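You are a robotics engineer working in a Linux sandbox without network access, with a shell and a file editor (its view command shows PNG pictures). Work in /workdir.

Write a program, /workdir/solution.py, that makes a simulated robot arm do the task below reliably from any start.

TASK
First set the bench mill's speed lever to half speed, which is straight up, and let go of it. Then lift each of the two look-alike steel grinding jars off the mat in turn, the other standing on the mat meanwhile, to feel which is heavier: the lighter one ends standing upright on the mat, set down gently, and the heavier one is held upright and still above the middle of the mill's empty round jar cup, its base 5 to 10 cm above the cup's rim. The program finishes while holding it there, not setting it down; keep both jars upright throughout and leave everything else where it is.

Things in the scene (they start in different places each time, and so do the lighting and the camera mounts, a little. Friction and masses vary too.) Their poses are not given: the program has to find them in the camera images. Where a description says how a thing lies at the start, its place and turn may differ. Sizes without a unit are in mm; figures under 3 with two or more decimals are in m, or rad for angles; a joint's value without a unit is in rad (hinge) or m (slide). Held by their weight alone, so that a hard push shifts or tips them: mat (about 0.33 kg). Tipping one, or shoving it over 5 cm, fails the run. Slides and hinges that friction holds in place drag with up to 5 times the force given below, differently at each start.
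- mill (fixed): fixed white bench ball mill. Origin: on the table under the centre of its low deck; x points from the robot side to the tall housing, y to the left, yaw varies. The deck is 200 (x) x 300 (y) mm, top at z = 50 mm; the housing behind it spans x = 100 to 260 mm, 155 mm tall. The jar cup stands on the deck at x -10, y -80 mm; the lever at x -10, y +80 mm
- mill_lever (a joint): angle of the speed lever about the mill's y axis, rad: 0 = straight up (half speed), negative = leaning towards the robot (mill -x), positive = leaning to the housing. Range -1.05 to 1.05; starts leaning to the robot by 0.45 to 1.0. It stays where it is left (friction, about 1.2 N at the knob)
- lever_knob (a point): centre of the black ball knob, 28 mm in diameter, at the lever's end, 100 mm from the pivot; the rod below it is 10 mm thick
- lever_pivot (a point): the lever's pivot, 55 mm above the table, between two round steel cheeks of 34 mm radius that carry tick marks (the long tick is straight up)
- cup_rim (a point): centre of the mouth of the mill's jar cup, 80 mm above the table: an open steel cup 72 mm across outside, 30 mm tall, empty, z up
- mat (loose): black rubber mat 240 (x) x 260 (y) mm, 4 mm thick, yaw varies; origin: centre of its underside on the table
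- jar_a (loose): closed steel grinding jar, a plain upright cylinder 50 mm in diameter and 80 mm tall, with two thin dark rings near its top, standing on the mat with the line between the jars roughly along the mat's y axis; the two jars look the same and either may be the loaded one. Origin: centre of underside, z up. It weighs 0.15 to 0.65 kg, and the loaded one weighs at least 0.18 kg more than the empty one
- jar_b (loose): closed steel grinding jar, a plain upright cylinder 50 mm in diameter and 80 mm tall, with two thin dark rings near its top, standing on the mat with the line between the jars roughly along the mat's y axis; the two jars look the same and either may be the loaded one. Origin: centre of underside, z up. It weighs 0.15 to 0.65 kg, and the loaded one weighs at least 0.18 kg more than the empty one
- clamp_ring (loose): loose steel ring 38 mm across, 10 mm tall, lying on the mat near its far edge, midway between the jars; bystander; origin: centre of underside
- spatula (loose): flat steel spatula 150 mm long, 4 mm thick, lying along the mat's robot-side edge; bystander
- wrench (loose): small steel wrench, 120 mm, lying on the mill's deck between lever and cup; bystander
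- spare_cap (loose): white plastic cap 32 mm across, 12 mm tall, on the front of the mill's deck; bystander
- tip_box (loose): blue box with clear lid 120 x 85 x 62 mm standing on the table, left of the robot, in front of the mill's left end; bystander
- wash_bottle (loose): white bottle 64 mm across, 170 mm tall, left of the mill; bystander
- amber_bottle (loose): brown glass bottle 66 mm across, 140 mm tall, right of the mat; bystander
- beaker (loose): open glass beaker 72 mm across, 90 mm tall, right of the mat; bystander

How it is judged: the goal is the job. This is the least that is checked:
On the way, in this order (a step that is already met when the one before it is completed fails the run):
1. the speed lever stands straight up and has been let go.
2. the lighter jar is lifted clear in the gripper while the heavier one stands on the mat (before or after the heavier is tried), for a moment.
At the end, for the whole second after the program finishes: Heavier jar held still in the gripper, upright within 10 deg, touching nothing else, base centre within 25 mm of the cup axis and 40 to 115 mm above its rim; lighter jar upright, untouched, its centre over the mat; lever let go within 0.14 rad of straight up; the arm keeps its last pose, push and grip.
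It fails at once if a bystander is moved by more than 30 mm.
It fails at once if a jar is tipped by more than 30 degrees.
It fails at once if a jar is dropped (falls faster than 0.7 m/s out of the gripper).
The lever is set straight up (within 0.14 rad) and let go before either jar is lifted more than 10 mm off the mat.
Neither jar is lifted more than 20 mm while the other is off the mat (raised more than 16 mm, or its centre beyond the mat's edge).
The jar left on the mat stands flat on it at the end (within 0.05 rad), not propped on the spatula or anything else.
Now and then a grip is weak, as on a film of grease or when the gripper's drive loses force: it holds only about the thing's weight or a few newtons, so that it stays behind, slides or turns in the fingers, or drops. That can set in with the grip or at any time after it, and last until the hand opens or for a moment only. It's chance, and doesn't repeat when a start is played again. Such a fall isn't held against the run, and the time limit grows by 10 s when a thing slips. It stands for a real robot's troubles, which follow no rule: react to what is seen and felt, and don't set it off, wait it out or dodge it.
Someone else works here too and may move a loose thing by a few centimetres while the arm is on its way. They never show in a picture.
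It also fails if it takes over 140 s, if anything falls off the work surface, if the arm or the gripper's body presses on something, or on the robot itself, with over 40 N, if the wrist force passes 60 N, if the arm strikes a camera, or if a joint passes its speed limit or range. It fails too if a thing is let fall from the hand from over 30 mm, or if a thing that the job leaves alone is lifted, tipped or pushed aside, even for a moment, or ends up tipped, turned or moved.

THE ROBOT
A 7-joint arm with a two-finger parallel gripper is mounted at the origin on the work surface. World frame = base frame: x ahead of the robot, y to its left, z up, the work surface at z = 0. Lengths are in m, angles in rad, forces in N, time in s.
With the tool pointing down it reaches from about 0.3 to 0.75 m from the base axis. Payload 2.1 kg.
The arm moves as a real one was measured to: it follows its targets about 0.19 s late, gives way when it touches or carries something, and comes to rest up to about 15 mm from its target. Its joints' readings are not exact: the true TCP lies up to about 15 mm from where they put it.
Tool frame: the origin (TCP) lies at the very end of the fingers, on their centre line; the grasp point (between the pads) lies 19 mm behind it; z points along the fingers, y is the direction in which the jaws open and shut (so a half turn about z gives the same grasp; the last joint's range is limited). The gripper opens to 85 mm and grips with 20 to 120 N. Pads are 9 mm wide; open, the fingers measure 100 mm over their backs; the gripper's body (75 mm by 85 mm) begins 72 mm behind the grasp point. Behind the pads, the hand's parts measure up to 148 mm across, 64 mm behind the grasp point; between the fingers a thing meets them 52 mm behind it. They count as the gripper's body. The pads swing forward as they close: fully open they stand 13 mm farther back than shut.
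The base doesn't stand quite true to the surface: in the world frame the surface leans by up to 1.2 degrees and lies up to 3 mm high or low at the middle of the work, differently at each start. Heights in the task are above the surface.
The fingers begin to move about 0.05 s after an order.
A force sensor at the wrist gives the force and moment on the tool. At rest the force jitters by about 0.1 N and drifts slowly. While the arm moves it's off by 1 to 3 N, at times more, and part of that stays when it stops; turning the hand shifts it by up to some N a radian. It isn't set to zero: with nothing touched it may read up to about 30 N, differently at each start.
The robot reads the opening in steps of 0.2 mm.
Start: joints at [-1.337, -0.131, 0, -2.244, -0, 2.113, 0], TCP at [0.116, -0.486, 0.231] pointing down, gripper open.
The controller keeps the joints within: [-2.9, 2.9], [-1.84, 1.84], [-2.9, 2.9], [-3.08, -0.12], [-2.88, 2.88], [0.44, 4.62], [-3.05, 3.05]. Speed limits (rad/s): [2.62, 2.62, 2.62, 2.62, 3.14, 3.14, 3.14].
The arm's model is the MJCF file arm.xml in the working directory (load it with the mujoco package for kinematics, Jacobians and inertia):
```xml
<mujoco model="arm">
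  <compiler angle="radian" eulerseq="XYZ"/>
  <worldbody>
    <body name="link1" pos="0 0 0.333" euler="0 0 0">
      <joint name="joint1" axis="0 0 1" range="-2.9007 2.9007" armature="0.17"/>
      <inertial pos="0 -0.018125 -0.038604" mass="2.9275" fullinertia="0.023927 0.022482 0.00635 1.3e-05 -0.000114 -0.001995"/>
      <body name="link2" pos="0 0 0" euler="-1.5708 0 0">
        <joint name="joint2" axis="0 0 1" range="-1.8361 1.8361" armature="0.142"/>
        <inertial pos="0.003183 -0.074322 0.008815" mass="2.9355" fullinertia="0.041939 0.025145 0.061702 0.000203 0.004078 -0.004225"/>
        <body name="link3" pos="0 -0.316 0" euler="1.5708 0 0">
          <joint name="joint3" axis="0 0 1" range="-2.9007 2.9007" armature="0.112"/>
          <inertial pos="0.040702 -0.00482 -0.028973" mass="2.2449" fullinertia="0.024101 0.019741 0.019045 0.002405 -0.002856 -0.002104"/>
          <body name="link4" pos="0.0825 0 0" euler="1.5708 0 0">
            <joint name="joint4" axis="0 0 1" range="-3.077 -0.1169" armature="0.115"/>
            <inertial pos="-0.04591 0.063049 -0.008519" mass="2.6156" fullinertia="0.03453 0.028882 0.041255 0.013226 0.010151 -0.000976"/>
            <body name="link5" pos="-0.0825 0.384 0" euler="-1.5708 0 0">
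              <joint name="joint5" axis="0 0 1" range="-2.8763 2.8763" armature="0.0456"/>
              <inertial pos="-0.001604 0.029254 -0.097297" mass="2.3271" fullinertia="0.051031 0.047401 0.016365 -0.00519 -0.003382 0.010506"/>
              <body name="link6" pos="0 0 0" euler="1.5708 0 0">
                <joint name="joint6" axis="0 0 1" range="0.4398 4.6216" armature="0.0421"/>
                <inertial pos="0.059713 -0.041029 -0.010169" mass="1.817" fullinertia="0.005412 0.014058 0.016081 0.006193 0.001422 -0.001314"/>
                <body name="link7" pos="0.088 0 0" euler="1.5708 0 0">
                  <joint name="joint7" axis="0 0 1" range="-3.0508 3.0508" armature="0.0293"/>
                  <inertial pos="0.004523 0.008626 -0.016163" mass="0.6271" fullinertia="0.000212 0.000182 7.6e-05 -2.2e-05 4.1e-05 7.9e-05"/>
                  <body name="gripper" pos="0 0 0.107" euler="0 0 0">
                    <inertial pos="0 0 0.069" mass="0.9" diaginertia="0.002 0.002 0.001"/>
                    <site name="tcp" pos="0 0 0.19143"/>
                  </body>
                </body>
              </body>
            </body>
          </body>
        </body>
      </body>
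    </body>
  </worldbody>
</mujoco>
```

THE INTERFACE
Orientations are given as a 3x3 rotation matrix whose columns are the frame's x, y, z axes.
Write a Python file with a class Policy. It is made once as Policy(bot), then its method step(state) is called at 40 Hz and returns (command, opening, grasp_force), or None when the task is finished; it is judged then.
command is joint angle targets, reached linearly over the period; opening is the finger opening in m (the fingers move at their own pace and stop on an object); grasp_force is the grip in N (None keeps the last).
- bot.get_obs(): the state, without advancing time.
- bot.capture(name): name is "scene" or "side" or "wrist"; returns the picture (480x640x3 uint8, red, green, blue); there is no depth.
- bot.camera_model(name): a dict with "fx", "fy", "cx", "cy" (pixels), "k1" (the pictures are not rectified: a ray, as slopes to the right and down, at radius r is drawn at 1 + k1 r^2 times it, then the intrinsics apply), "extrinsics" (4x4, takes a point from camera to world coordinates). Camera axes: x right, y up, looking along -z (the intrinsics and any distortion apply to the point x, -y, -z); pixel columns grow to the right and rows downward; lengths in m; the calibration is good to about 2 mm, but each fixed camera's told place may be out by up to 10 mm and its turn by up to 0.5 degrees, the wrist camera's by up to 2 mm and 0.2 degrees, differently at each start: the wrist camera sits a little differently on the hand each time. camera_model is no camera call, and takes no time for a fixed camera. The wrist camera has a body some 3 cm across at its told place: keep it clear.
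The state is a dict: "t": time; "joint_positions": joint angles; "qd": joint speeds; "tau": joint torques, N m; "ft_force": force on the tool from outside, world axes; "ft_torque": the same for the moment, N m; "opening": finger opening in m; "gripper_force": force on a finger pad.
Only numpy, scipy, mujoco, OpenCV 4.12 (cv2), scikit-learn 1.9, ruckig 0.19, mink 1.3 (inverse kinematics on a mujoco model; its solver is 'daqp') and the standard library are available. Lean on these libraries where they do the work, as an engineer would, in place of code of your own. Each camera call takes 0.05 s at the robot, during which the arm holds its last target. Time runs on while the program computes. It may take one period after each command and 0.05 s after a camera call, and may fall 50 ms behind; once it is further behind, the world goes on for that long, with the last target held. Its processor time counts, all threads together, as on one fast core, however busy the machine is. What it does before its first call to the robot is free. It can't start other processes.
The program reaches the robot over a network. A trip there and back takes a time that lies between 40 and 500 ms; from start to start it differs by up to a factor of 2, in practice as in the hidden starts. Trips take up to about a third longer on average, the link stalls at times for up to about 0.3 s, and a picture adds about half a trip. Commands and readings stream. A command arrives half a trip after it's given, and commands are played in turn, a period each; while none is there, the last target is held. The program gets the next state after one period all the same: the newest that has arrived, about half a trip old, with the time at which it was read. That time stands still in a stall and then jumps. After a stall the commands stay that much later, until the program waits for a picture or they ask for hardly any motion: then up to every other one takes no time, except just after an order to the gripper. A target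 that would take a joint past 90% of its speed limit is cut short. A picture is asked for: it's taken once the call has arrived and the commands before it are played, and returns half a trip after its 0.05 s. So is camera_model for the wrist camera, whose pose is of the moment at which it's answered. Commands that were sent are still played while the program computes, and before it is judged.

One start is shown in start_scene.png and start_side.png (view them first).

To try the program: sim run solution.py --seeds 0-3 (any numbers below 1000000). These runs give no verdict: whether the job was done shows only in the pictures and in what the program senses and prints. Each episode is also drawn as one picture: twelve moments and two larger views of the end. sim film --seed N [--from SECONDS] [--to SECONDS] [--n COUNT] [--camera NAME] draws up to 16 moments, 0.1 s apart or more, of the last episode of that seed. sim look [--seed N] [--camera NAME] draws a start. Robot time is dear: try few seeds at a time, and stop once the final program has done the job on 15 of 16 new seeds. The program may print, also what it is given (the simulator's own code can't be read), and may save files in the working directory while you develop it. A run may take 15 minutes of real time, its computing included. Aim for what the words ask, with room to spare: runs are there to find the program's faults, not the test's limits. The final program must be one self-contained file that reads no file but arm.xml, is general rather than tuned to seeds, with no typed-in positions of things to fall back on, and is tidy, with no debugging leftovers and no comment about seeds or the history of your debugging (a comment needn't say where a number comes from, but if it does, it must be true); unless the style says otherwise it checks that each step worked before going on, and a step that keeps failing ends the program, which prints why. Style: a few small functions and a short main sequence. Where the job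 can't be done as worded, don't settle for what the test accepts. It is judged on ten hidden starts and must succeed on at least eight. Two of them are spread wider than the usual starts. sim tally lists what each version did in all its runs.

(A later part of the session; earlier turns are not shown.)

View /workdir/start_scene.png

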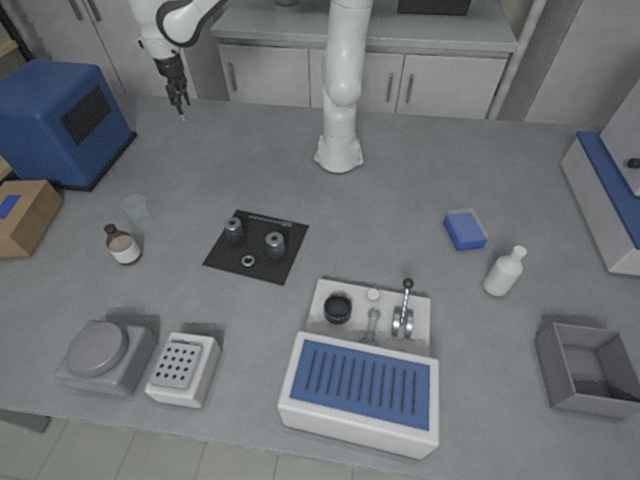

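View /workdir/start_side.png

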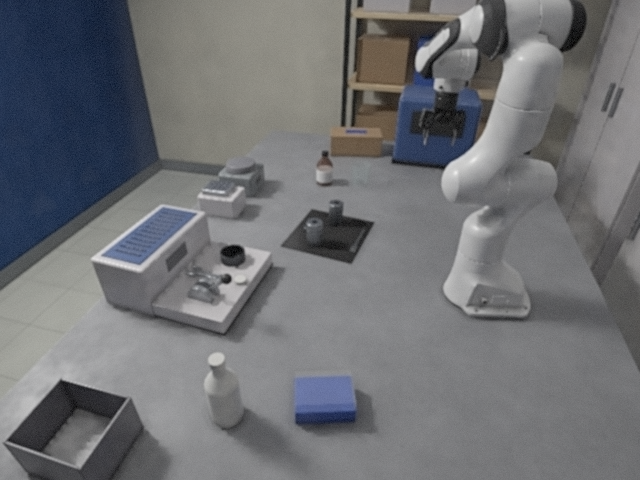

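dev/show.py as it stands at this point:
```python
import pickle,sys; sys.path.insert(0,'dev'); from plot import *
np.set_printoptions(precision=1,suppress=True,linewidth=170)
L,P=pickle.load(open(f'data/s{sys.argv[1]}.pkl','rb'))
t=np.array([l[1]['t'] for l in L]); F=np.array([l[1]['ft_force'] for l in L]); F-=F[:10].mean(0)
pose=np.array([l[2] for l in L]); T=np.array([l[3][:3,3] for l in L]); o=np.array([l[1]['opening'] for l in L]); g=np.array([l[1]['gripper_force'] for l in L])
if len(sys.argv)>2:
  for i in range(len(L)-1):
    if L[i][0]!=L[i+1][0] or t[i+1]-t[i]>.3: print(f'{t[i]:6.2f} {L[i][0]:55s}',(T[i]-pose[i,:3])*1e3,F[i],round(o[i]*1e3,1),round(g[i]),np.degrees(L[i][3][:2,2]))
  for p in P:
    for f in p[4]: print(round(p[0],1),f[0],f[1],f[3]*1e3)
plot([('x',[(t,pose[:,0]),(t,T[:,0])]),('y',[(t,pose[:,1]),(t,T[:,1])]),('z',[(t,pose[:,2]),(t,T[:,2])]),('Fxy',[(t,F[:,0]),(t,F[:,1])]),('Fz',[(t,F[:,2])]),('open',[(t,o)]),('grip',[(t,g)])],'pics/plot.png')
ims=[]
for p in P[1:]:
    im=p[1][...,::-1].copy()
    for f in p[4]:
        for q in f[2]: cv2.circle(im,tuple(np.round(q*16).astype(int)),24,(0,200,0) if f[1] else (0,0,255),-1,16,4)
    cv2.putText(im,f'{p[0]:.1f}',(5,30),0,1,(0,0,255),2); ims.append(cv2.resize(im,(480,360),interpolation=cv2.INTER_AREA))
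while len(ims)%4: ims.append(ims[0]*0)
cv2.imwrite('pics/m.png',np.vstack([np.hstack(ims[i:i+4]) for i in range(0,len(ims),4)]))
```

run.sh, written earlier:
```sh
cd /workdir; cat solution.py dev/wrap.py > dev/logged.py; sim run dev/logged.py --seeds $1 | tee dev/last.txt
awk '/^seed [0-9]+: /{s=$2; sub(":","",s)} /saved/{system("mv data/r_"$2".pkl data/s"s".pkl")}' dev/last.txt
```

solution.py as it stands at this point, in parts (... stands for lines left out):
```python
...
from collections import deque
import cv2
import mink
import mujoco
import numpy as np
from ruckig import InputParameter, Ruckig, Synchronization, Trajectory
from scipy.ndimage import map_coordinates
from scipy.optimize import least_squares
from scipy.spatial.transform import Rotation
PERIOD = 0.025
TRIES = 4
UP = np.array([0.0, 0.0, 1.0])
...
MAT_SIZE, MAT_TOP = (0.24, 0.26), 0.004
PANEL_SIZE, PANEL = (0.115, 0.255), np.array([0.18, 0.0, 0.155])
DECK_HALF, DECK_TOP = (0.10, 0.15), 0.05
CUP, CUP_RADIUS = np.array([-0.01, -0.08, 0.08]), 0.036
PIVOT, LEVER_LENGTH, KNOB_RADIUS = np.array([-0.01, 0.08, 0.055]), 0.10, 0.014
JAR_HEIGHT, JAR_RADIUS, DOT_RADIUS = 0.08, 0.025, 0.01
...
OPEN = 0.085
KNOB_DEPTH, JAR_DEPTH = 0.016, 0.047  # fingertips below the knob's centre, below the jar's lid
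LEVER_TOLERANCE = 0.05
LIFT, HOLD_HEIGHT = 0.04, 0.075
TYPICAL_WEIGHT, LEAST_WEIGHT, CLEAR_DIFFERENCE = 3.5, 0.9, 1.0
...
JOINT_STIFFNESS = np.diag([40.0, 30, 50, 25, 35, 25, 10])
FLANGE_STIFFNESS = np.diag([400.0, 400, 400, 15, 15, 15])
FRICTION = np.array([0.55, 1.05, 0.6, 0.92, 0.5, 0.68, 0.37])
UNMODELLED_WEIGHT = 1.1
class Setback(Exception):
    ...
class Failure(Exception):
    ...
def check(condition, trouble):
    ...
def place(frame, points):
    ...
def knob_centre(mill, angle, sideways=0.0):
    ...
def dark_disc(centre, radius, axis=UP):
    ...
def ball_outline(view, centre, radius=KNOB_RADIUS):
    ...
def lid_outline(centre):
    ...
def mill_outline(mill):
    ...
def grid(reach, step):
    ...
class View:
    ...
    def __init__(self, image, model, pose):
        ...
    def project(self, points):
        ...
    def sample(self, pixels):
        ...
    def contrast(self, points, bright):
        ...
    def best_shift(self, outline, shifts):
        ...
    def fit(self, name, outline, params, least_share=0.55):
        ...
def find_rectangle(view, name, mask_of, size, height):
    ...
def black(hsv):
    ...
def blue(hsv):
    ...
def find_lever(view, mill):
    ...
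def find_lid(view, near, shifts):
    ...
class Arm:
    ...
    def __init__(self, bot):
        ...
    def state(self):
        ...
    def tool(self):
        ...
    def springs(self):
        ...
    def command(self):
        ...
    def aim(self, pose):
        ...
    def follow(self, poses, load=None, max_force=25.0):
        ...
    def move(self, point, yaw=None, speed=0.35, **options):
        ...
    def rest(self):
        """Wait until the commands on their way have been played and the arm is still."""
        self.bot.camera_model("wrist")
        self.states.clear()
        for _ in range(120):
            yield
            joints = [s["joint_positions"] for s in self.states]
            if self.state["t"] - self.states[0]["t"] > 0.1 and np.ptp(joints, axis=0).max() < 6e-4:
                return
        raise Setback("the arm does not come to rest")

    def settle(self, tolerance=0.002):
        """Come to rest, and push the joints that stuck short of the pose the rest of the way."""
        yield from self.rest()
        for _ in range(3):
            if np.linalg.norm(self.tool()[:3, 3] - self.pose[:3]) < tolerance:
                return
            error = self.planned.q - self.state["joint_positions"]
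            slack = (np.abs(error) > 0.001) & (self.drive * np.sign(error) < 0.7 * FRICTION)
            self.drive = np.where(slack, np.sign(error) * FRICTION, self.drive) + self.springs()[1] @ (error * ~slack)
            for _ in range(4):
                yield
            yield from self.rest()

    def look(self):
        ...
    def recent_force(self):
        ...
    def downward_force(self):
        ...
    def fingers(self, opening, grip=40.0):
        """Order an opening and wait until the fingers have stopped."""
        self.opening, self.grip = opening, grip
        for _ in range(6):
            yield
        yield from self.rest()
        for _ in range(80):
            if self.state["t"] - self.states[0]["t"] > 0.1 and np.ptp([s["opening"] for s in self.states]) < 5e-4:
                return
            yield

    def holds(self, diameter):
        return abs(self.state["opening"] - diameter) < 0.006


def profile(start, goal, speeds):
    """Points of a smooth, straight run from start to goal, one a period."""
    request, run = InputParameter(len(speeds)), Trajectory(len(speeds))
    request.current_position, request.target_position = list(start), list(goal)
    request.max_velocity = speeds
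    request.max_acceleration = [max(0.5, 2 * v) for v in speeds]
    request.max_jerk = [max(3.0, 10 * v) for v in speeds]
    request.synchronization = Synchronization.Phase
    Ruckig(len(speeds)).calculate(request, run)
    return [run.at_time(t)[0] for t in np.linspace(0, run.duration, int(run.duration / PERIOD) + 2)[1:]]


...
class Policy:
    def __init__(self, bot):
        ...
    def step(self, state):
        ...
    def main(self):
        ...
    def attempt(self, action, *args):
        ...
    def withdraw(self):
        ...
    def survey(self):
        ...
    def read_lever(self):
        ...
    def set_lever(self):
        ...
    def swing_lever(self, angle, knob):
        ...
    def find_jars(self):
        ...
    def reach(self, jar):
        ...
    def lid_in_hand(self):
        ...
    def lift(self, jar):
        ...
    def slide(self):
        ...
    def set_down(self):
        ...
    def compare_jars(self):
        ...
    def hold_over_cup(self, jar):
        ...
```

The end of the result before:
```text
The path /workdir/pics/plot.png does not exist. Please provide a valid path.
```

```bash
cd /workdir; python - <<'E'
s=open('solution.py').read()
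s=s.replace('''        self.bot.camera_model("wrist")
        self.states.clear()
        for _ in range(120):
            yield
            joints = [s["joint_positions"] for s in self.states]
            if self.state["t"] - self.states[0]["t"] > 0.1 and np.ptp(joints, axis=0).max() < 6e-4:
                return
        raise Setback("the arm does not come to rest")
''','''        self.bot.camera_model("wrist")  # answered only after the commands before it
        yield from wait(self.states.maxlen)
        yield from self.until_steady("joint_positions", 6e-4)

    def until_steady(self, reading, spread):
        for _ in range(120):
            fresh = self.state["t"] - self.states[0]["t"] > 0.1
            if fresh and np.max(np.ptp([s[reading] for s in self.states], axis=0)) < spread:
                return
            yield
''')
s=s.replace('''            for _ in range(4):
                yield
''','''            yield from wait(4)
''')
s=s.replace('''        for _ in range(6):
            yield
        yield from self.rest()
        for _ in range(80):
            if self.state["t"] - self.states[0]["t"] > 0.1 and np.ptp([s["opening"] for s in self.states]) < 5e-4:
                return
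            yield
''','''        yield from wait(4)
        yield from self.rest()
        yield from self.until_steady("opening", 5e-4)
''')
s=s.replace('''def profile(''','''def wait(periods):
    for _ in range(periods):
        yield


def profile(''')
open('solution.py','w').write(s)
E
bash dev/run.sh 1; python dev/show.py 1 v
```

```text
seed 1: ran (118.85 s, 0.36 s of it while the program computed)
  peaks (forces smoothed over 0.04 s; joint_speed as a share of its limit): {'wrist_N': 9.11, 'joint_speed': 0.46}
  printed:
    The lever stands at -0.546 rad.
    The lever stands at -0.001 rad.
    Jar 1 weighs 2.07 N.
    Jar 2 weighs 5.07 N.
    55 s, hold_over_cup: the jar is not in sight.
    Jar 2 weighs 5.18 N.
    79 s, hold_over_cup: the jar is not in sight.
    98 s, hold_over_cup: the jar is not in sight.
    115 s, hold_over_cup: the jar has left the fingers.
    Stopped: hold_over_cup failed 4 times.
    saved 7854
seed 1 drawn, picture: /workdir/pics/film_7_1.png
1 run
  0.22 survey                                                  [ 0.  0. -0.] [0.1 0.  0.1] 85.4 0 [ 0.  -0.1]
  0.23 set_lever/read_lever/move/follow                        [-0. -0.  0.] [ 0.1 -0.2  0. ] 85.4 0 [ 0.  -0.1]
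  3.52 set_lever/read_lever/move/follow                        [-104.7 -108.5    1.5] [-3.5  1.  -0.8] 85.0 0 [1.2 0.1]
  3.55 set_lever/read_lever/rest/wait                          [ -98.  -100.3    2. ] [-0.7  1.1 -1.4] 85.0 0 [1.2 0.1]
  4.13 set_lever/read_lever/rest/wait                          [-4.4  1.7 -2.5] [ 0.7  1.2 -0.2] 85.0 0 [0.  0.2]
  4.65 set_lever/read_lever/rest/until_steady                  [ 0.1 -0.1  0.5] [ 0.1  0.3 -0. ] 85.0 0 [0.  0.1]
  4.67 set_lever/swing_lever/move/follow                       [ 0.1 -0.1  0.5] [-0.   0.3 -0.2] 85.0 0 [0.  0.1]
  6.30 set_lever/swing_lever/move/follow                       [ 71.  -49.4  70.7] [ 1.4 -0.5  0.4] 85.0 0 [0.4 0.2]
  6.33 set_lever/swing_lever/rest/wait                         [ 69.1 -47.1  67.6] [ 0.2 -0.6  0.1] 85.0 0 [0.4 0.2]
  6.89 set_lever/swing_lever/rest/wait                         [ 3.3  5.4 -4. ] [-0.2  0.5 -0.8] 85.0 0 [-0.2 -0. ]
  7.52 set_lever/swing_lever/rest/until_steady                 [1.2 0.8 0.2] [-0.1  0.4  0.1] 85.0 0 [0.1 0. ]
  7.54 set_lever/swing_lever/move/follow                       [1.1 0.8 0.2] [-0.1  0.4  0. ] 85.0 0 [0.1 0. ]
  9.19 set_lever/swing_lever/move/follow                       [-0.3 -1.9 48.4] [0.5 0.3 1.1] 59.9 0 [0.3 0.1]
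  9.21 set_lever/swing_lever/settle/rest/wait                  [-0.3 -1.9 46.8] [0.3 0.5 1.3] 59.9 0 [0.3 0.1]
  9.80 set_lever/swing_lever/settle/rest/wait                  [ 0.9 -1.5 -1.8] [0.  0.3 0.3] 59.9 0 [ 0. -0.]
 10.01 set_lever/swing_lever/settle/rest/until_steady          [ 1.2 -1.4 -2. ] [-0.   0.5 -0. ] 59.9 0 [ 0.1 -0. ]
 10.09 set_lever/swing_lever/settle/wait                       [ 1.2 -1.4 -1.9] [0.  0.6 0.1] 59.9 0 [ 0.1 -0. ]
 10.09 set_lever/swing_lever/settle/rest/wait                  [ 1.2 -1.4 -1.9] [0.  0.6 0.1] 59.9 0 [ 0.1 -0. ]
 10.66 set_lever/swing_lever/settle/rest/wait                  [ 0.8 -1.5 -1.6] [-0.1  0.5  0.2] 59.9 0 [ 0. -0.]
 10.96 set_lever/swing_lever/settle/rest/until_steady          [ 0.6 -1.6  0.1] [0.3 0.7 0.2] 59.9 0 [ 0. -0.]
 11.02 set_lever/swing_lever/settle/wait                       [ 0.6 -1.6  0.2] [0.2 0.5 0.1] 59.9 0 [ 0. -0.]
 11.07 set_lever/swing_lever/settle/rest/wait                  [ 0.6 -1.6  0.2] [0.2 0.5 0.1] 59.9 0 [ 0. -0.]
 11.68 set_lever/swing_lever/settle/rest/wait                  [ 0.  -0.5  0.1] [ 0.1  0.1 -0.1] 59.9 0 [ 0. -0.]
 11.80 set_lever/swing_lever/settle/rest/until_steady          [-0.2  0.1  0.1] [ 0.2  0.4 -0.1] 59.9 0 [-0.  0.]
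 11.93 set_lever/swing_lever/fingers/wait                      [-0.2  0.1  0.1] [0.2 0.4 0. ] 59.9 0 [-0.  0.]
 11.95 set_lever/swing_lever/fingers/rest/wait                 [-0.2  0.1  0.1] [ 0.   0.3 -0. ] 59.9 0 [-0.  0.]
 12.51 set_lever/swing_lever/fingers/rest/wait                 [-0.2  0.1  0.1] [ 0.2  0.4 -0.1] 35.3 0 [-0.  0.]
 12.69 set_lever/swing_lever/fingers/until_steady              [-0.6  1.6  0.6] [ 3.3  1.6 -3. ] 25.3 42 [0.  0.1]
 14.32 set_lever/swing_lever/follow                            [-38.4  -6.1  -6.5] [-7.3  0.  -1.2] 25.3 42 [-2.2 -0.7]
 14.34 set_lever/swing_lever/settle/rest/wait                  [-37.4  -6.   -6.2] [-7.6 -0.1 -0.6] 25.3 43 [-2.2 -0.7]
 14.90 set_lever/swing_lever/settle/rest/wait                  [-21.5  -3.3  -1.6] [-7.7 -0.6  1.2] 25.3 42 [-2.6 -0.8]
 15.15 set_lever/swing_lever/settle/rest/until_steady          [-20.8  -3.2  -1.5] [-8.  -0.8  1. ] 25.3 42 [-2.6 -0.8]
 15.28 set_lever/swing_lever/settle/wait                       [-20.8  -3.2  -1.5] [-8.1 -0.6  1.1] 25.3 42 [-2.6 -0.8]
 15.30 set_lever/swing_lever/settle/rest/wait                  [-20.8  -3.2  -1.5] [-8.1 -0.7  1. ] 25.3 42 [-2.6 -0.8]
 15.88 set_lever/swing_lever/settle/rest/wait                  [-15.4  -2.2  -0.7] [-8.1 -0.5  2.5] 25.3 42 [-2.1 -0.7]
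 16.38 set_lever/swing_lever/settle/rest/until_steady          [-10.3  -1.3  -0.2] [-7.7 -0.6  3.2] 25.3 42 [-1.8 -0.6]
 16.46 set_lever/swing_lever/settle/wait                       [-10.3  -1.3  -0.2] [-7.8 -0.7  2.8] 25.3 42 [-1.8 -0.6]
 16.48 set_lever/swing_lever/settle/rest/wait                  [-10.3  -1.3  -0.2] [-7.8 -0.8  3. ] 25.3 42 [-1.8 -0.6]
 17.03 set_lever/swing_lever/settle/rest/wait                  [-4.3 -0.1  0.1] [-7.2 -0.1  4.4] 25.3 42 [-0.6 -0.2]
 17.45 set_lever/swing_lever/settle/rest/until_steady          [-0.1  0.8  0.1] [-7.3  0.2  4. ] 25.3 42 [0.3 0.1]
 17.56 set_lever/swing_lever/fingers/wait                      [-0.   0.8  0.1] [-7.4  0.   3.8] 25.3 42 [0.3 0.1]
 17.58 set_lever/swing_lever/fingers/rest/wait                 [-0.   0.8  0.1] [-7.1  0.1  3.8] 25.3 42 [0.3 0.1]
 18.16 set_lever/swing_lever/fingers/rest/wait                 [10.2  0.9 -0.9] [0.4 0.3 0.2] 51.2 0 [2.  0.6]
 18.44 set_lever/swing_lever/fingers/rest/until_steady         [12.9 -0.4 -2.4] [0.2 0.4 0.4] 59.9 0 [2.3 0.6]
 19.24 set_lever/swing_lever/move/follow                       [  5.3  -3.2 -51.7] [ 0.8  0.4 -0.6] 59.9 0 [0.7 0. ]
 20.14 set_lever/read_lever/move/follow                        [-19.4  62.  -74.3] [-0.5  1.5 -0.5] 85.0 0 [-0.  -0.3]
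 20.17 set_lever/read_lever/rest/wait                          [-18.9  60.4 -72.7] [-0.2  1.7 -0.6] 85.0 0 [-0.  -0.3]
 20.78 set_lever/read_lever/rest/wait                          [ 0.9 -7.8  5. ] [0.1 0.1 0.8] 85.0 0 [ 0.4 -0.3]
 21.00 set_lever/read_lever/rest/until_steady                  [ 0.1 -7.3  4.8] [0.1 0.5 0.1] 85.0 0 [ 0.2 -0.3]
 21.03 find_jars/move/follow                                   [ 0.  -7.3  4.8] [ 0.   0.5 -0.1] 85.0 0 [ 0.2 -0.3]
 23.77 find_jars/move/follow                                   [24.2 78.4 -0.7] [ 0.5 -1.1  0.6] 85.0 0 [-0.1 -0.1]
 23.82 find_jars/rest/wait                                     [20.2 65.6 -0.6] [ 0.5 -1.1 -0.8] 85.0 0 [-0.1 -0.1]
 24.40 find_jars/rest/wait                                     [-1.8 -4.2 -0.6] [ 0.2 -0.  -0.1] 85.0 0 [-0.2 -0.1]
 24.76 find_jars/rest/until_steady                             [-1.8 -4.  -0.6] [ 0.1  0.1 -0. ] 85.0 0 [-0.2 -0.1]
 24.79 compare_jars/lift/reach/move/follow                     [-1.8 -4.  -0.6] [0.1 0.1 0.1] 85.0 0 [-0.2 -0.1]
 26.74 compare_jars/lift/reach/move/follow                     [ 29.9  63.8 103.2] [-0.8  0.3  2.1] 85.0 0 [ 0.2 -0.3]
 26.78 compare_jars/lift/reach/rest/wait                       [27.2 57.4 94. ] [-0.2  0.4  1.1] 85.0 0 [ 0.2 -0.3]
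 27.35 compare_jars/lift/reach/rest/wait                       [-3.5 -4.2 -4.8] [-0.4 -0.6 -0.3] 85.0 0 [-0.5 -0.1]
 27.73 compare_jars/lift/reach/rest/until_steady               [-2.6 -4.1 -4.8] [-0.2 -0.1  0.1] 85.0 0 [-0.4 -0.2]
 27.75 compare_jars/lift/reach/move/follow                     [-2.6 -4.1 -4.8] [-0.1  0.   0.2] 85.0 0 [-0.4 -0.2]
 29.77 compare_jars/lift/reach/move/follow                     [-3.  -4.9 48.3] [-1.3  0.2  0.4] 85.0 0 [-0.2 -0.3]
 29.81 compare_jars/lift/reach/settle/rest/wait                [-3.  -4.7 44.8] [-0.4  0.1 -0.3] 85.0 0 [-0.2 -0.3]
 30.38 compare_jars/lift/reach/settle/rest/wait                [-3.5 -2.6 -0.9] [ 0.3  0.1 -0.1] 85.0 0 [-0.4 -0.3]
 30.63 compare_jars/lift/reach/settle/rest/until_steady        [-3.3 -2.7 -1.9] [ 0.3 -0.1  0.2] 85.0 0 [-0.4 -0.4]
 30.74 compare_jars/lift/reach/settle/wait                     [-3.3 -2.7 -1.9] [-0.1  0.1  0.3] 85.0 0 [-0.4 -0.4]
 30.77 compare_jars/lift/reach/settle/rest/wait                [-3.3 -2.7 -1.9] [-0.1  0.1 -0. ] 85.0 0 [-0.4 -0.4]
 31.32 compare_jars/lift/reach/settle/rest/wait                [-1.6 -0.3 -1. ] [-0.   0.2  0.3] 85.0 0 [-0.3 -0.1]
 31.56 compare_jars/lift/reach/settle/rest/until_steady        [0.2 0.9 0.1] [ 0.1 -0.2  0.4] 85.0 0 [-0.3 -0. ]
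 31.96 compare_jars/lift/downward_force                        [-0.1  0.5  0. ] [-0.2 -0.1  0.2] 85.0 0 [-0.3 -0. ]
 31.98 compare_jars/lift/fingers/wait                          [-0.1  0.5  0.1] [-0.1 -0.1  0.1] 85.0 0 [-0.3 -0. ]
 32.74 compare_jars/lift/fingers/wait                          [-0.1  0.6  0.1] [-0.2 -0.3  0.1] 85.0 0 [-0.3 -0. ]
 32.77 compare_jars/lift/fingers/rest/wait                     [-0.1  0.6  0.1] [-0.4 -0.   0.1] 85.0 0 [-0.3 -0. ]
 33.36 compare_jars/lift/fingers/rest/wait                     [-0.1  0.6  0.1] [-0.4 -0.1  0.2] 59.2 0 [-0.3  0. ]
 33.54 compare_jars/lift/fingers/until_steady                  [0.1 0.4 1.5] [-0.7  0.4 -2.2] 47.8 83 [-0.3  0. ]
 34.50 compare_jars/lift/move/follow                           [ -0.5   0.8 -35.1] [ 0.2 -0.  -2.4] 47.8 83 [-0.5  0.1]
 34.52 compare_jars/lift/rest/wait                             [ -0.4   0.7 -33.9] [ 0.2  0.2 -2.5] 47.8 83 [-0.5  0.1]
 35.12 compare_jars/lift/rest/wait                             [ 1.8 -0.4  3.8] [ 0.1 -0.1 -1.4] 47.8 83 [-0.1 -0.1]
 35.33 compare_jars/lift/rest/until_steady                     [ 1.6 -0.3  4.5] [-0.2 -0.2 -2. ] 47.8 83 [-0.1 -0.1]
 35.75 compare_jars/lift/downward_force                        [ 1.6 -0.3  4.5] [-0.3 -0.  -1.9] 47.8 83 [-0.1 -0.1]
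 35.76 compare_jars/withdraw/set_down/move/follow              [ 1.6 -0.3  4.5] [-0.2 -0.  -1.9] 47.8 83 [-0.1 -0.1]
 37.82 compare_jars/withdraw/set_down/move/follow              [-0.7  0.8  9.7] [-0.2 -0.1 -2.2] 47.8 83 [-0.1 -0.1]
 37.84 compare_jars/withdraw/set_down/rest/wait                [-0.8  0.8  9.4] [-0.1 -0.3 -1.8] 47.8 83 [-0.1 -0.1]
 38.40 compare_jars/withdraw/set_down/rest/wait                [-1.1  1.   1.9] [-1.1  0.4  2.7] 47.8 84 [-0.2 -0.1]
 38.79 compare_jars/withdraw/set_down/downward_force           [-1.1  1.   1.9] [-1.2  0.4  3.1] 47.8 84 [-0.2 -0.1]
 38.90 compare_jars/withdraw/fingers/wait                      [-1.1  1.   1.9] [-1.3  0.4  2.9] 47.8 84 [-0.2 -0.1]
 38.92 compare_jars/withdraw/fingers/rest/wait                 [-1.1  1.   1.9] [-1.1  0.3  3. ] 47.8 84 [-0.2 -0.1]
 39.50 compare_jars/withdraw/fingers/rest/wait                 [-1.   0.9  0.6] [-0.3 -0.2  0.4] 73.9 0 [-0.2 -0.1]
 39.64 compare_jars/withdraw/fingers/rest/until_steady         [-1.   0.9  0.3] [-0.1 -0.3  0.4] 85.0 0 [-0.2 -0.1]
 39.67 compare_jars/withdraw/fingers/until_steady              [-1.   0.9  0.3] [-0.1 -0.1  0.5] 85.0 0 [-0.2 -0.1]
 40.67 compare_jars/withdraw/move/follow                       [ -1.3   1.3 -90.5] [-0.5 -0.6 -1.7] 85.0 0 [-0.5  0.1]
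 41.84 compare_jars/lift/reach/move/follow                     [ -46.8 -104.     7.1] [-0.3 -1.3  0. ] 85.0 0 [-0.1  0. ]
 41.87 compare_jars/lift/reach/rest/wait                       [-43.8 -97.6   6.8] [-0.3 -2.4  1.3] 85.0 0 [-0.1  0. ]
 42.45 compare_jars/lift/reach/rest/wait                       [-0.6  5.7  0. ] [0.1 0.3 0.4] 85.0 0 [-0.2  0.1]
 42.73 compare_jars/lift/reach/rest/until_steady               [-0.3  3.7  0. ] [-0.2 -0.   0.6] 85.0 0 [-0.3  0.1]
 42.75 compare_jars/lift/reach/move/follow                     [-0.3  3.7  0. ] [-0.2 -0.2  0.3] 85.0 0 [-0.3  0.1]
 44.73 compare_jars/lift/reach/move/follow                     [-1.3  1.5 45. ] [-0.5 -0.  -0.3] 85.0 0 [-0.1  0.1]
 44.75 compare_jars/lift/reach/settle/rest/wait                [-1.4  1.5 42.4] [ 0.2 -0.2 -0.2] 85.0 0 [-0.1  0.1]
 45.27 compare_jars/lift/reach/settle/rest/wait                [-2.   1.7 -0.6] [-0.   0.4  0.2] 85.0 0 [-0.2  0.1]
 45.56 compare_jars/lift/reach/settle/rest/until_steady        [-1.8  1.6 -2.2] [ 0.1 -0.3  0.4] 85.0 0 [-0.2  0.1]
 45.66 compare_jars/lift/reach/settle/wait                     [-1.7  1.6 -2.2] [ 0.  -0.2  0.3] 85.0 0 [-0.2  0.1]
 45.69 compare_jars/lift/reach/settle/rest/wait                [-1.7  1.6 -2.2] [-0.1 -0.2  0.3] 85.0 0 [-0.2  0.1]
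 46.23 compare_jars/lift/reach/settle/rest/wait                [-1.8  0.8 -1.6] [-0.1  0.2  0.4] 85.0 0 [-0.3  0.1]
 46.52 compare_jars/lift/reach/settle/rest/until_steady        [-0.8 -1.   0.1] [-0.4 -0.1  0.5] 85.0 0 [-0.3  0. ]
 46.92 compare_jars/lift/downward_force                        [-0.8 -1.   0.1] [ 0.  -0.3  0.5] 85.0 0 [-0.3  0. ]
 46.94 compare_jars/lift/fingers/wait                          [-0.8 -1.   0.1] [-0.4 -0.1  0.5] 85.0 0 [-0.3  0. ]
 47.70 compare_jars/lift/fingers/wait                          [-0.8 -1.   0.1] [-0.2 -0.1  0.3] 85.0 0 [-0.3  0. ]
 47.72 compare_jars/lift/fingers/rest/wait                     [-0.8 -1.   0.1] [-0.1 -0.2  0.4] 85.0 0 [-0.3  0. ]
 48.28 compare_jars/lift/fingers/rest/wait                     [-0.8 -1.   0.1] [-0.  -0.2  0.1] 57.8 0 [-0.3  0. ]
 48.50 compare_jars/lift/fingers/until_steady                  [-1.2 -1.3  1. ] [ 0.2 -0.2 -2. ] 47.4 83 [-0.4  0. ]
 49.44 compare_jars/lift/move/follow                           [ -2.4  -1.  -38.2] [-0.1 -0.2 -5.7] 47.4 83 [-0.7  0.1]
 49.47 compare_jars/lift/rest/wait                             [ -2.7  -0.9 -37.7] [-0.7 -0.3 -5.9] 47.4 83 [-0.8  0.1]
 50.02 compare_jars/lift/rest/wait                             [-0.7 -1.2 -3.7] [-0.2  0.1 -4.2] 47.4 83 [-0.5  0.1]
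 50.31 compare_jars/lift/rest/until_steady                     [-0.9 -1.2 -1.3] [-0.2 -0.2 -4.8] 47.4 83 [-0.5  0.1]
 50.72 compare_jars/lift/downward_force                        [-0.9 -1.1 -1.3] [-0.4 -0.1 -4.8] 47.4 83 [-0.5  0.1]
 50.74 hold_over_cup/move/follow                               [-0.9 -1.2 -1.3] [-0.3 -0.3 -4.7] 47.4 83 [-0.5  0.1]
 54.06 hold_over_cup/move/follow                               [-32.6 -79.    1.4] [-0.8 -0.6 -4.7] 47.4 83 [-0.2 -0. ]
 54.09 hold_over_cup/settle/rest/wait                          [-30.2 -70.6   1.4] [-0.1 -1.9 -4.9] 47.4 83 [-0.2 -0. ]
 54.65 hold_over_cup/settle/rest/wait                          [-3.7  1.5 -0.7] [-0.5 -0.2 -5. ] 47.4 83 [-0.3 -0.1]
 55.03 hold_over_cup/settle/rest/until_steady                  [-1.9 -1.5 -0.4] [-0.1 -0.1 -4.9] 47.4 83 [-0.3 -0.2]
 55.06 withdraw/set_down/move/follow                           [-1.9 -1.5 -0.4] [-0.3  0.  -4.9] 47.4 83 [-0.3 -0.2]
 59.32 withdraw/set_down/move/follow                           [-2.  -3.1  7.9] [-0.2 -0.7 -5.3] 47.4 83 [-0.3 -0.2]
 59.34 withdraw/set_down/rest/wait                             [-2.1 -3.4  7.6] [-0.4 -0.7 -4.8] 47.4 83 [-0.3 -0.2]
 59.93 withdraw/set_down/rest/wait                             [-3.2 -3.1  1.9] [-1.7 -0.5  2.1] 47.4 84 [-0.4 -0.1]
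 60.34 withdraw/set_down/downward_force                        [-3.2 -3.2  1.9] [-1.7 -0.7  2.1] 47.4 84 [-0.4 -0.1]
< truncated lines 141-149 >
...gers/rest/wait                [-0.2 -3.5  5.2] [-0.2 -0.3 -0.1] 85.0 0 [-0.1 -0.1]
 63.07 hold_over_cup/withdraw/fingers/rest/until_steady        [-0.6 -3.4  5.1] [ 0.1 -0.4  0.2] 85.0 0 [-0.2 -0.1]
 64.08 hold_over_cup/withdraw/move/follow                      [ -1.5  -3.1 -85.9] [-0.6  0.2 -0.8] 85.0 0 [-0.6  0. ]
 65.08 hold_over_cup/lift/reach/move/follow                    [-0.5 -3.2 85.8] [-0.  -1.4  0.8] 85.0 0 [ 0.1 -0.1]
 65.10 hold_over_cup/lift/reach/rest/wait                      [-0.4 -3.2 82.1] [ 0.4 -1.3  1.8] 85.0 0 [ 0.1 -0.1]
 65.69 hold_over_cup/lift/reach/rest/wait                      [-1.7 -3.1 -4.9] [ 0.1  0.4 -0.3] 85.0 0 [-0.4 -0.1]
 65.89 hold_over_cup/lift/reach/rest/until_steady              [-1.1 -3.3 -4.8] [-0.4 -0.3  0.4] 85.0 0 [-0.3 -0.1]
 65.92 hold_over_cup/lift/reach/move/follow                    [-1.1 -3.3 -4.8] [-0.3 -0.2  0.5] 85.0 0 [-0.3 -0.1]
 67.96 hold_over_cup/lift/reach/move/follow                    [-0.3 -1.1 46.6] [-1.  -0.3  0.9] 85.0 0 [-0.1 -0.2]
 67.98 hold_over_cup/lift/reach/settle/rest/wait               [-0.4 -1.1 44. ] [-0.8 -0.3  1.1] 85.0 0 [-0.1 -0.2]
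 68.51 hold_over_cup/lift/reach/settle/rest/wait               [-2.2 -0.8 -0.5] [0.2 0.1 0. ] 85.0 0 [-0.3 -0.2]
 68.79 hold_over_cup/lift/reach/settle/rest/until_steady       [-2.  -0.9 -2.2] [-0.2 -0.3  0.3] 85.0 0 [-0.2 -0.2]
 68.89 hold_over_cup/lift/reach/settle/wait                    [-2.  -0.9 -2.2] [-0.2 -0.3  0.5] 85.0 0 [-0.2 -0.2]
 68.92 hold_over_cup/lift/reach/settle/rest/wait               [-2.  -0.9 -2.2] [-0.2 -0.4  0.5] 85.0 0 [-0.2 -0.2]
 69.51 hold_over_cup/lift/reach/settle/rest/wait               [-2.  -3.4 -1. ] [-0.5  0.1  0.4] 85.0 0 [-0.3 -0.1]
 69.75 hold_over_cup/lift/reach/settle/rest/until_steady       [-1.8 -5.5 -0.1] [-0.2 -0.2  0.4] 85.0 0 [-0.3 -0.1]
 69.85 hold_over_cup/lift/reach/settle/wait                    [-1.7 -5.1 -0.1] [-0.1  0.1  0.1] 85.0 0 [-0.3 -0.1]
 69.88 hold_over_cup/lift/reach/settle/rest/wait               [-1.7 -5.1 -0.1] [-0.2 -0.2  0.2] 85.0 0 [-0.3 -0.1]
 70.45 hold_over_cup/lift/reach/settle/rest/wait               [-0.1 -2.3  0.3] [-0.1  0.4  0.5] 85.0 0 [-0.1 -0. ]
 70.71 hold_over_cup/lift/reach/settle/rest/until_steady       [ 0.7 -0.2  0.5] [-0.2 -0.3  0.1] 85.0 0 [-0.1 -0. ]
 71.12 hold_over_cup/lift/downward_force                       [ 0.7 -0.2  0.5] [-0.1 -0.2  0.3] 85.0 0 [-0.1 -0. ]
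 71.15 hold_over_cup/lift/fingers/wait                         [ 0.7 -0.2  0.5] [-0.2 -0.4  0.3] 85.0 0 [-0.1 -0. ]
 71.92 hold_over_cup/lift/fingers/wait                         [ 0.7 -0.2  0.5] [ 0.1 -0.2  0.3] 85.0 0 [-0.1 -0. ]
 71.94 hold_over_cup/lift/fingers/rest/wait                    [ 0.7 -0.2  0.5] [ 0.1 -0.3  0.1] 85.0 0 [-0.1 -0. ]
 72.54 hold_over_cup/lift/fingers/rest/wait                    [ 0.7 -0.2  0.5] [-0.1 -0.1  0.1] 52.9 0 [-0.1 -0. ]
 72.68 hold_over_cup/lift/fingers/until_steady                 [-0.5  0.1  1.1] [-0.7  0.   0.3] 47.8 85 [-0.1 -0. ]
 73.66 hold_over_cup/lift/move/follow                          [ -3.5   0.9 -37.8] [-0.9  0.1 -5.3] 47.8 84 [-0.6  0.1]
 73.68 hold_over_cup/lift/rest/wait                            [ -3.9   0.9 -37.2] [-0.5 -0.1 -5.8] 47.8 84 [-0.7  0.1]
 74.29 hold_over_cup/lift/rest/wait                            [-0.6  0.2 -3. ] [-0.2 -0.2 -4.3] 47.8 84 [-0.5  0.1]
 74.47 hold_over_cup/lift/rest/until_steady                    [-0.7  0.2 -2.2] [-0.4 -0.2 -4.8] 47.8 84 [-0.5  0.1]
 74.86 hold_over_cup/lift/downward_force                       [-0.8  0.2 -2.2] [-0.2 -0.1 -4.9] 47.8 84 [-0.5  0.1]
 74.88 hold_over_cup/move/follow                               [-0.8  0.2 -2.2] [-0.1 -0.  -4.8] 47.8 84 [-0.5  0.1]
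 78.24 hold_over_cup/move/follow                               [-34.7 -80.7   1.6] [ 0.7  1.  -5.3] 47.8 84 [-0.2  0.1]
 78.27 hold_over_cup/settle/rest/wait                          [-32.8 -74.6   1.6] [ 0.9  1.2 -5.3] 47.8 84 [-0.2  0.1]
 78.85 hold_over_cup/settle/rest/wait                          [-3.9  2.9 -0.5] [-0.   0.4 -4.9] 47.8 84 [-0.3  0.1]
 79.25 hold_over_cup/settle/rest/until_steady                  [-2.3  2.5 -0.2] [-0.1  0.1 -4.8] 47.8 84 [-0.3  0. ]
 79.28 withdraw/set_down/move/follow                           [-2.2  2.5 -0.2] [-0.3 -0.1 -4.8] 47.8 84 [-0.3  0. ]
 83.53 withdraw/set_down/move/follow                           [-1.3 -0.7  8.2] [-0.6 -1.1 -4.9] 47.8 84 [-0.2  0.1]
 83.56 withdraw/set_down/rest/wait                             [-1.4 -0.9  7.8] [-0.6 -0.6 -5. ] 47.8 84 [-0.2  0.1]
 84.22 withdraw/set_down/rest/wait                             [-2.5 -0.5  2.2] [-1.5  0.4  2.5] 47.8 85 [-0.3  0.2]
 84.63 withdraw/set_down/downward_force                        [-2.5 -0.5  2.2] [-1.4  0.3  2.4] 47.8 85 [-0.3  0.2]
 84.72 withdraw/fingers/wait                                   [-2.5 -0.5  2.2] [-1.5  0.4  2.2] 47.8 85 [-0.3  0.2]
 84.76 withdraw/fingers/rest/wait                              [-2.5 -0.5  2.2] [-1.7  0.4  2.5] 47.8 85 [-0.3  0.2]
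 85.33 withdraw/fingers/rest/wait                              [-1.8 -0.7  0.2] [-0.6 -0.1  0.5] 74.8 0 [-0.2  0.1]
 85.50 withdraw/fingers/rest/until_steady                      [-1.6 -0.7 -0.1] [-0.1 -0.   0.5] 85.0 0 [-0.1  0.1]
 85.54 withdraw/fingers/until_steady                           [-1.5 -0.7 -0.1] [-0.2  0.1  0.4] 85.0 0 [-0.1  0.1]
 86.57 withdraw/move/follow                                    [ -1.   -0.9 -82.2] [ 0.4 -0.2 -0.2] 85.0 0 [-0.5  0.2]
 86.65 hold_over_cup/withdraw/fingers/wait                     [  0.6  -1.2 -67.8] [-0.5 -2.  -1. ] 85.0 0 [-0.5  0.2]
 86.68 hold_over_cup/withdraw/fingers/rest/wait                [  1.1  -1.4 -61.2] [ 0.6 -0.1 -1.5] 85.0 0 [-0.5  0.2]
 87.21 hold_over_cup/withdraw/fingers/rest/wait                [ 0.3 -1.3  5.2] [-0.1 -0.   0.1] 85.0 0 [-0.1  0.1]
 87.42 hold_over_cup/withdraw/fingers/rest/until_steady        [-0.1 -1.2  5.1] [-0.2 -0.1  0.5] 85.0 0 [-0.2  0.1]
 88.42 hold_over_cup/withdraw/move/follow                      [ -0.9  -1.  -82.8] [ 0.5 -0.2 -0.5] 85.0 0 [-0.6  0.2]
 89.42 hold_over_cup/lift/reach/move/follow                    [ 0.1 -1.2 83.4] [-0.8  1.2  2.5] 85.0 0 [0.1 0. ]
 89.45 hold_over_cup/lift/reach/rest/wait                      [ 0.2 -1.3 79.4] [0.  1.3 1.4] 85.0 0 [0.1 0. ]
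 89.97 hold_over_cup/lift/reach/rest/wait                      [-1.4 -0.9 -3.7] [ 0.  -0.  -0.7] 85.0 0 [-0.4  0.1]
 90.25 hold_over_cup/lift/reach/rest/until_steady              [-0.5 -1.1 -4.8] [-0.2 -0.1  0.3] 85.0 0 [-0.3  0.1]
 90.28 hold_over_cup/lift/reach/move/follow                    [-0.5 -1.1 -4.8] [-0.2 -0.3  0. ] 85.0 0 [-0.3  0.1]
 92.33 hold_over_cup/lift/reach/move/follow                    [ 0.1  0.1 46.8] [ 0.9 -0.7  0.2] 85.0 0 [-0.1  0.1]
 92.35 hold_over_cup/lift/reach/settle/rest/wait               [-0.   0.1 44.2] [ 0.3 -0.9  0.1] 85.0 0 [-0.1  0.1]
 92.89 hold_over_cup/lift/reach/settle/rest/wait               [-1.9  0.6 -0.9] [ 0.2 -0.5 -0.5] 85.0 0 [-0.2  0.1]
 93.17 hold_over_cup/lift/reach/settle/rest/until_steady       [-1.7  0.5 -2.2] [ 0.2 -0.3  0.5] 85.0 0 [-0.2  0.1]
 93.25 hold_over_cup/lift/reach/settle/wait                    [-1.6  0.5 -2.2] [ 0.  -0.   0.5] 85.0 0 [-0.2  0.1]
 93.28 hold_over_cup/lift/reach/settle/rest/wait               [-1.6  0.5 -2.2] [-0.3 -0.1  0.5] 85.0 0 [-0.2  0.1]
 93.87 hold_over_cup/lift/reach/settle/rest/wait               [-1.3 -0.1 -1.1] [-0.2  0.1  0.7] 85.0 0 [-0.3  0.1]
 94.12 hold_over_cup/lift/reach/settle/rest/until_steady       [-0.5 -0.4 -0.1] [-0.1 -0.3  0.4] 85.0 0 [-0.3  0. ]
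 94.55 hold_over_cup/lift/downward_force                       [-0.5 -0.4 -0. ] [ 0.  -0.4  0.3] 85.0 0 [-0.3  0. ]
 94.58 hold_over_cup/lift/fingers/wait                         [-0.5 -0.4 -0.1] [-0.  -0.3  0.4] 85.0 0 [-0.3  0. ]
 95.34 hold_over_cup/lift/fingers/wait                         [-0.5 -0.4 -0.1] [-0.1 -0.3  0.5] 85.0 0 [-0.3  0. ]
 95.37 hold_over_cup/lift/fingers/rest/wait                    [-0.5 -0.4 -0.1] [-0.3 -0.3  0.6] 85.0 0 [-0.3  0. ]
 95.92 hold_over_cup/lift/fingers/rest/wait                    [-0.5 -0.4 -0.1] [-0.1 -0.4  0.4] 60.3 0 [-0.3  0. ]
 96.14 hold_over_cup/lift/fingers/until_steady                 [-0.8 -0.8  0.8] [ 0.2 -0.6 -1.7] 47.6 84 [-0.4  0.1]
 97.08 hold_over_cup/lift/move/follow                          [ -2.   -0.4 -38.4] [-0.7 -0.2 -5.6] 47.6 83 [-0.7  0.1]
 97.13 hold_over_cup/lift/rest/wait                            [ -2.6  -0.2 -37.1] [-0.2 -0.  -5.8] 47.6 83 [-0.8  0.1]
 97.72 hold_over_cup/lift/rest/wait                            [-0.4 -0.6 -2.2] [-0.6 -0.3 -4.2] 47.6 83 [-0.4  0.1]
 97.96 hold_over_cup/lift/rest/until_steady                    [-0.7 -0.5 -1.3] [-0.2 -0.  -5.1] 47.6 83 [-0.5  0.1]
 98.37 hold_over_cup/lift/downward_force                       [-0.8 -0.5 -1.3] [-0.1 -0.3 -5. ] 47.6 83 [-0.5  0.1]
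 98.39 withdraw/set_down/move/follow                           [-0.7 -0.5 -1.3] [-0.1 -0.3 -5. ] 47.6 83 [-0.5  0.1]
100.45 withdraw/set_down/move/follow                           [-3.7  0.2  3.5] [-0.3 -0.  -5.1] 47.6 83 [-0.5  0.1]
100.47 withdraw/set_down/rest/wait                             [-3.7  0.2  3.4] [-0.4 -0.3 -5.2] 47.6 83 [-0.5  0.1]
101.05 withdraw/set_down/rest/wait                             [-3.7  0.2  1.8] [-1.9  0.1  1.9] 47.6 84 [-0.5  0.1]
101.44 withdraw/set_down/downward_force                        [-3.7  0.1  1.8] [-1.9  0.1  2. ] 47.6 84 [-0.5  0.1]
101.53 withdraw/fingers/wait                                   [-3.8  0.2  1.8] [-1.8  0.2  1.9] 47.6 84 [-0.5  0.1]
101.56 withdraw/fingers/rest/wait                              [-3.8  0.2  1.8] [-1.9  0.2  2.1] 47.6 84 [-0.5  0.1]
102.13 withdraw/fingers/rest/wait                              [-2.4 -0.2  0.1] [-0.2 -0.   0.7] 73.5 0 [-0.2  0. ]
102.33 withdraw/fingers/rest/until_steady                      [-2.1 -0.2 -0.1] [ 0.  -0.2  0.4] 85.0 0 [-0.2 -0. ]
103.33 withdraw/move/follow                                    [ -1.3  -0.4 -83.4] [-0.4 -0.1 -0.6] 85.0 0 [-0.5  0.1]
103.43 hold_over_cup/withdraw/fingers/wait                     [  0.8  -0.9 -66.5] [0.3 0.8 0.3] 85.0 0 [-0.5  0.1]
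103.46 hold_over_cup/withdraw/fingers/rest/wait                [  1.2  -1.  -61.7] [ 0.2  0.7 -0.1] 85.0 0 [-0.5  0.1]
104.03 hold_over_cup/withdraw/fingers/rest/wait                [ 0.3 -0.7  4.8] [ 0.2 -0.2 -0. ] 85.0 0 [-0.1  0. ]
104.14 hold_over_cup/withdraw/fingers/rest/until_steady        [ 0.  -0.6  4.7] [ 0.  -0.   0.4] 85.0 0 [-0.2  0. ]
105.15 hold_over_cup/withdraw/move/follow                      [ -0.8  -0.4 -83.9] [-0.2  0.2 -0.5] 85.0 0 [-0.6  0.1]
106.15 hold_over_cup/lift/reach/move/follow                    [ 0.1 -0.6 83. ] [ 0.3 -0.5  1.3] 85.0 0 [ 0.1 -0. ]
106.17 hold_over_cup/lift/reach/rest/wait                      [ 0.2 -0.6 80.6] [ 0.9 -1.1  0.8] 85.0 0 [ 0.1 -0. ]
106.72 hold_over_cup/lift/reach/rest/wait                      [-1.2 -0.4 -4.4] [-0.1 -0.8 -0.2] 85.0 0 [-0.4  0.1]
107.03 hold_over_cup/lift/reach/rest/until_steady              [-0.4 -0.5 -4.8] [ 0.  -0.2  0.4] 85.0 0 [-0.3  0. ]
107.05 hold_over_cup/lift/reach/move/follow                    [-0.4 -0.5 -4.8] [-0.2 -0.1  0.7] 85.0 0 [-0.3  0. ]
109.06 hold_over_cup/lift/reach/move/follow                    [ 0.5 -0.7 45.6] [-0.2 -0.   2. ] 85.0 0 [-0.1 -0. ]
109.08 hold_over_cup/lift/reach/settle/rest/wait               [ 0.4 -0.7 43.8] [0.1 0.3 1.5] 85.0 0 [-0.1 -0. ]
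109.66 hold_over_cup/lift/reach/settle/rest/wait               [-2.  -0.2 -1.8] [ 0.3 -0.3  0.1] 85.0 0 [-0.2  0. ]
109.88 hold_over_cup/lift/reach/settle/rest/until_steady       [-1.7 -0.3 -2.1] [ 0.1 -0.2  0.4] 85.0 0 [-0.2  0. ]
109.98 hold_over_cup/lift/reach/settle/wait                    [-1.7 -0.3 -2.1] [-0.  -0.4  0.4] 85.0 0 [-0.2 -0. ]
110.01 hold_over_cup/lift/reach/settle/rest/wait               [-1.7 -0.3 -2.1] [ 0.1 -0.2  0.4] 85.0 0 [-0.2 -0. ]
110.56 hold_over_cup/lift/reach/settle/rest/wait               [-1.3 -0.3 -1.2] [-0.1 -0.2  0.5] 85.0 0 [-0.3  0. ]
110.83 hold_over_cup/lift/reach/settle/rest/until_steady       [-0.5 -0.5 -0.1] [-0.1 -0.3  0.5] 85.0 0 [-0.3  0. ]
111.22 hold_over_cup/lift/downward_force                       [-0.5 -0.5 -0.1] [ 0.2 -0.2  0.5] 85.0 0 [-0.3  0. ]
111.25 hold_over_cup/lift/fingers/wait                         [-0.5 -0.5 -0.1] [0.1 0.1 0.5] 85.0 0 [-0.3  0. ]
112.05 hold_over_cup/lift/fingers/wait                         [-0.5 -0.5 -0.1] [0.2 0.1 0.4] 85.0 0 [-0.3  0. ]
112.08 hold_over_cup/lift/fingers/rest/wait                    [-0.5 -0.5 -0.1] [ 0.1 -0.2  0.5] 85.0 0 [-0.3  0. ]
112.64 hold_over_cup/lift/fingers/rest/wait                    [-0.5 -0.5 -0.1] [ 0.2 -0.2  0.5] 60.3 0 [-0.3  0. ]
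112.83 hold_over_cup/lift/fingers/until_steady                 [-0.6 -0.7  0.8] [ 0.2 -0.4 -1.9] 47.6 83 [-0.4  0.1]
113.79 hold_over_cup/lift/move/follow                          [ -2.2  -1.4 -37.4] [-0.   0.2 -5.7] 43.8 80 [-0.7  0.1]
113.82 hold_over_cup/lift/rest/wait                            [ -2.4  -1.1 -36.9] [-0.3  0.3 -5.8] 43.8 80 [-0.7  0.1]
114.41 hold_over_cup/lift/rest/wait                            [-0.5 -0.7 -2.7] [-0.2  0.1 -4.6] 43.8 80 [-0.5  0.1]
114.69 hold_over_cup/lift/rest/until_steady                    [-0.8 -0.7 -1.3] [-0.2 -0.2 -4.8] 43.8 80 [-0.5  0.1]
115.11 hold_over_cup/lift/downward_force                       [-0.8 -0.6 -1.3] [-0.1 -0.2 -4.9] 43.8 80 [-0.5  0.1]
115.24 withdraw/fingers/wait                                   [-0.8 -0.6 -1.3] [-0.2 -0.  -4.9] 43.8 80 [-0.5  0.1]
115.25 withdraw/fingers/rest/wait                              [-0.8 -0.7 -1.3] [-0.  -0.1 -5. ] 43.8 80 [-0.5  0.1]
115.84 withdraw/fingers/rest/wait                              [-0.5 -0.7 -0.3] [ 0.3 -0.1  0.6] 71.1 0 [-0.4  0.1]
115.94 withdraw/fingers/rest/until_steady                      [-0.4 -0.7 -0.1] [ 0.  -0.1  0.3] 84.5 0 [-0.4  0.1]
116.07 withdraw/fingers/until_steady                           [-0.4 -0.7 -0. ] [ 0.1 -0.2  0.4] 85.0 0 [-0.4  0.1]
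117.08 withdraw/move/follow                                    [ -0.   -0.8 -84.1] [-0.6 -0.3  0.2] 85.0 0 [-0.6  0.1]
4.7 mill True [656.7 151.7   1.5  -7.5   8.5 182.1]
4.7 knob True [-545.9    2.1   13.7]
7.5 knob True [583.7 225.3  13.8]
21.0 mill True [656.8 151.6   1.3  -7.5   7.5 181.9]
21.0 knob True [-0.7  2.5 13.6]
24.8 jar True [ 591.4 -138.7   79.3]
24.8 jar True [ 523.2 -295.8   85.7]
27.8 jar True [ 523.4 -290.9   86.2]
32.0 jar True [ 524.8 -287.7   90.9]
35.8 jar True [ 525.2 -288.1  134.2]
42.8 jar True [ 592.  -136.4   84.2]
46.9 jar True [ 592.7 -133.8   86.9]
50.7 jar True [ 592.4 -133.3  125.7]
55.1 jar False [660.4  67.5 228.6]
65.9 jar True [ 588.6 -138.2   84.5]
71.2 jar True [ 589.5 -135.7   87.1]
74.9 jar True [ 588.6 -135.2  124.2]
79.3 jar False [660.1  71.3 228.8]
90.3 jar True [ 585.3 -138.6   84.2]
94.6 jar True [ 586.2 -135.9   87.1]
98.4 jar False [ 585.  -142.2  114.9]
107.0 jar True [ 581.2 -137.6   84.5]
111.2 jar True [ 582.1 -135.1   87.1]
```

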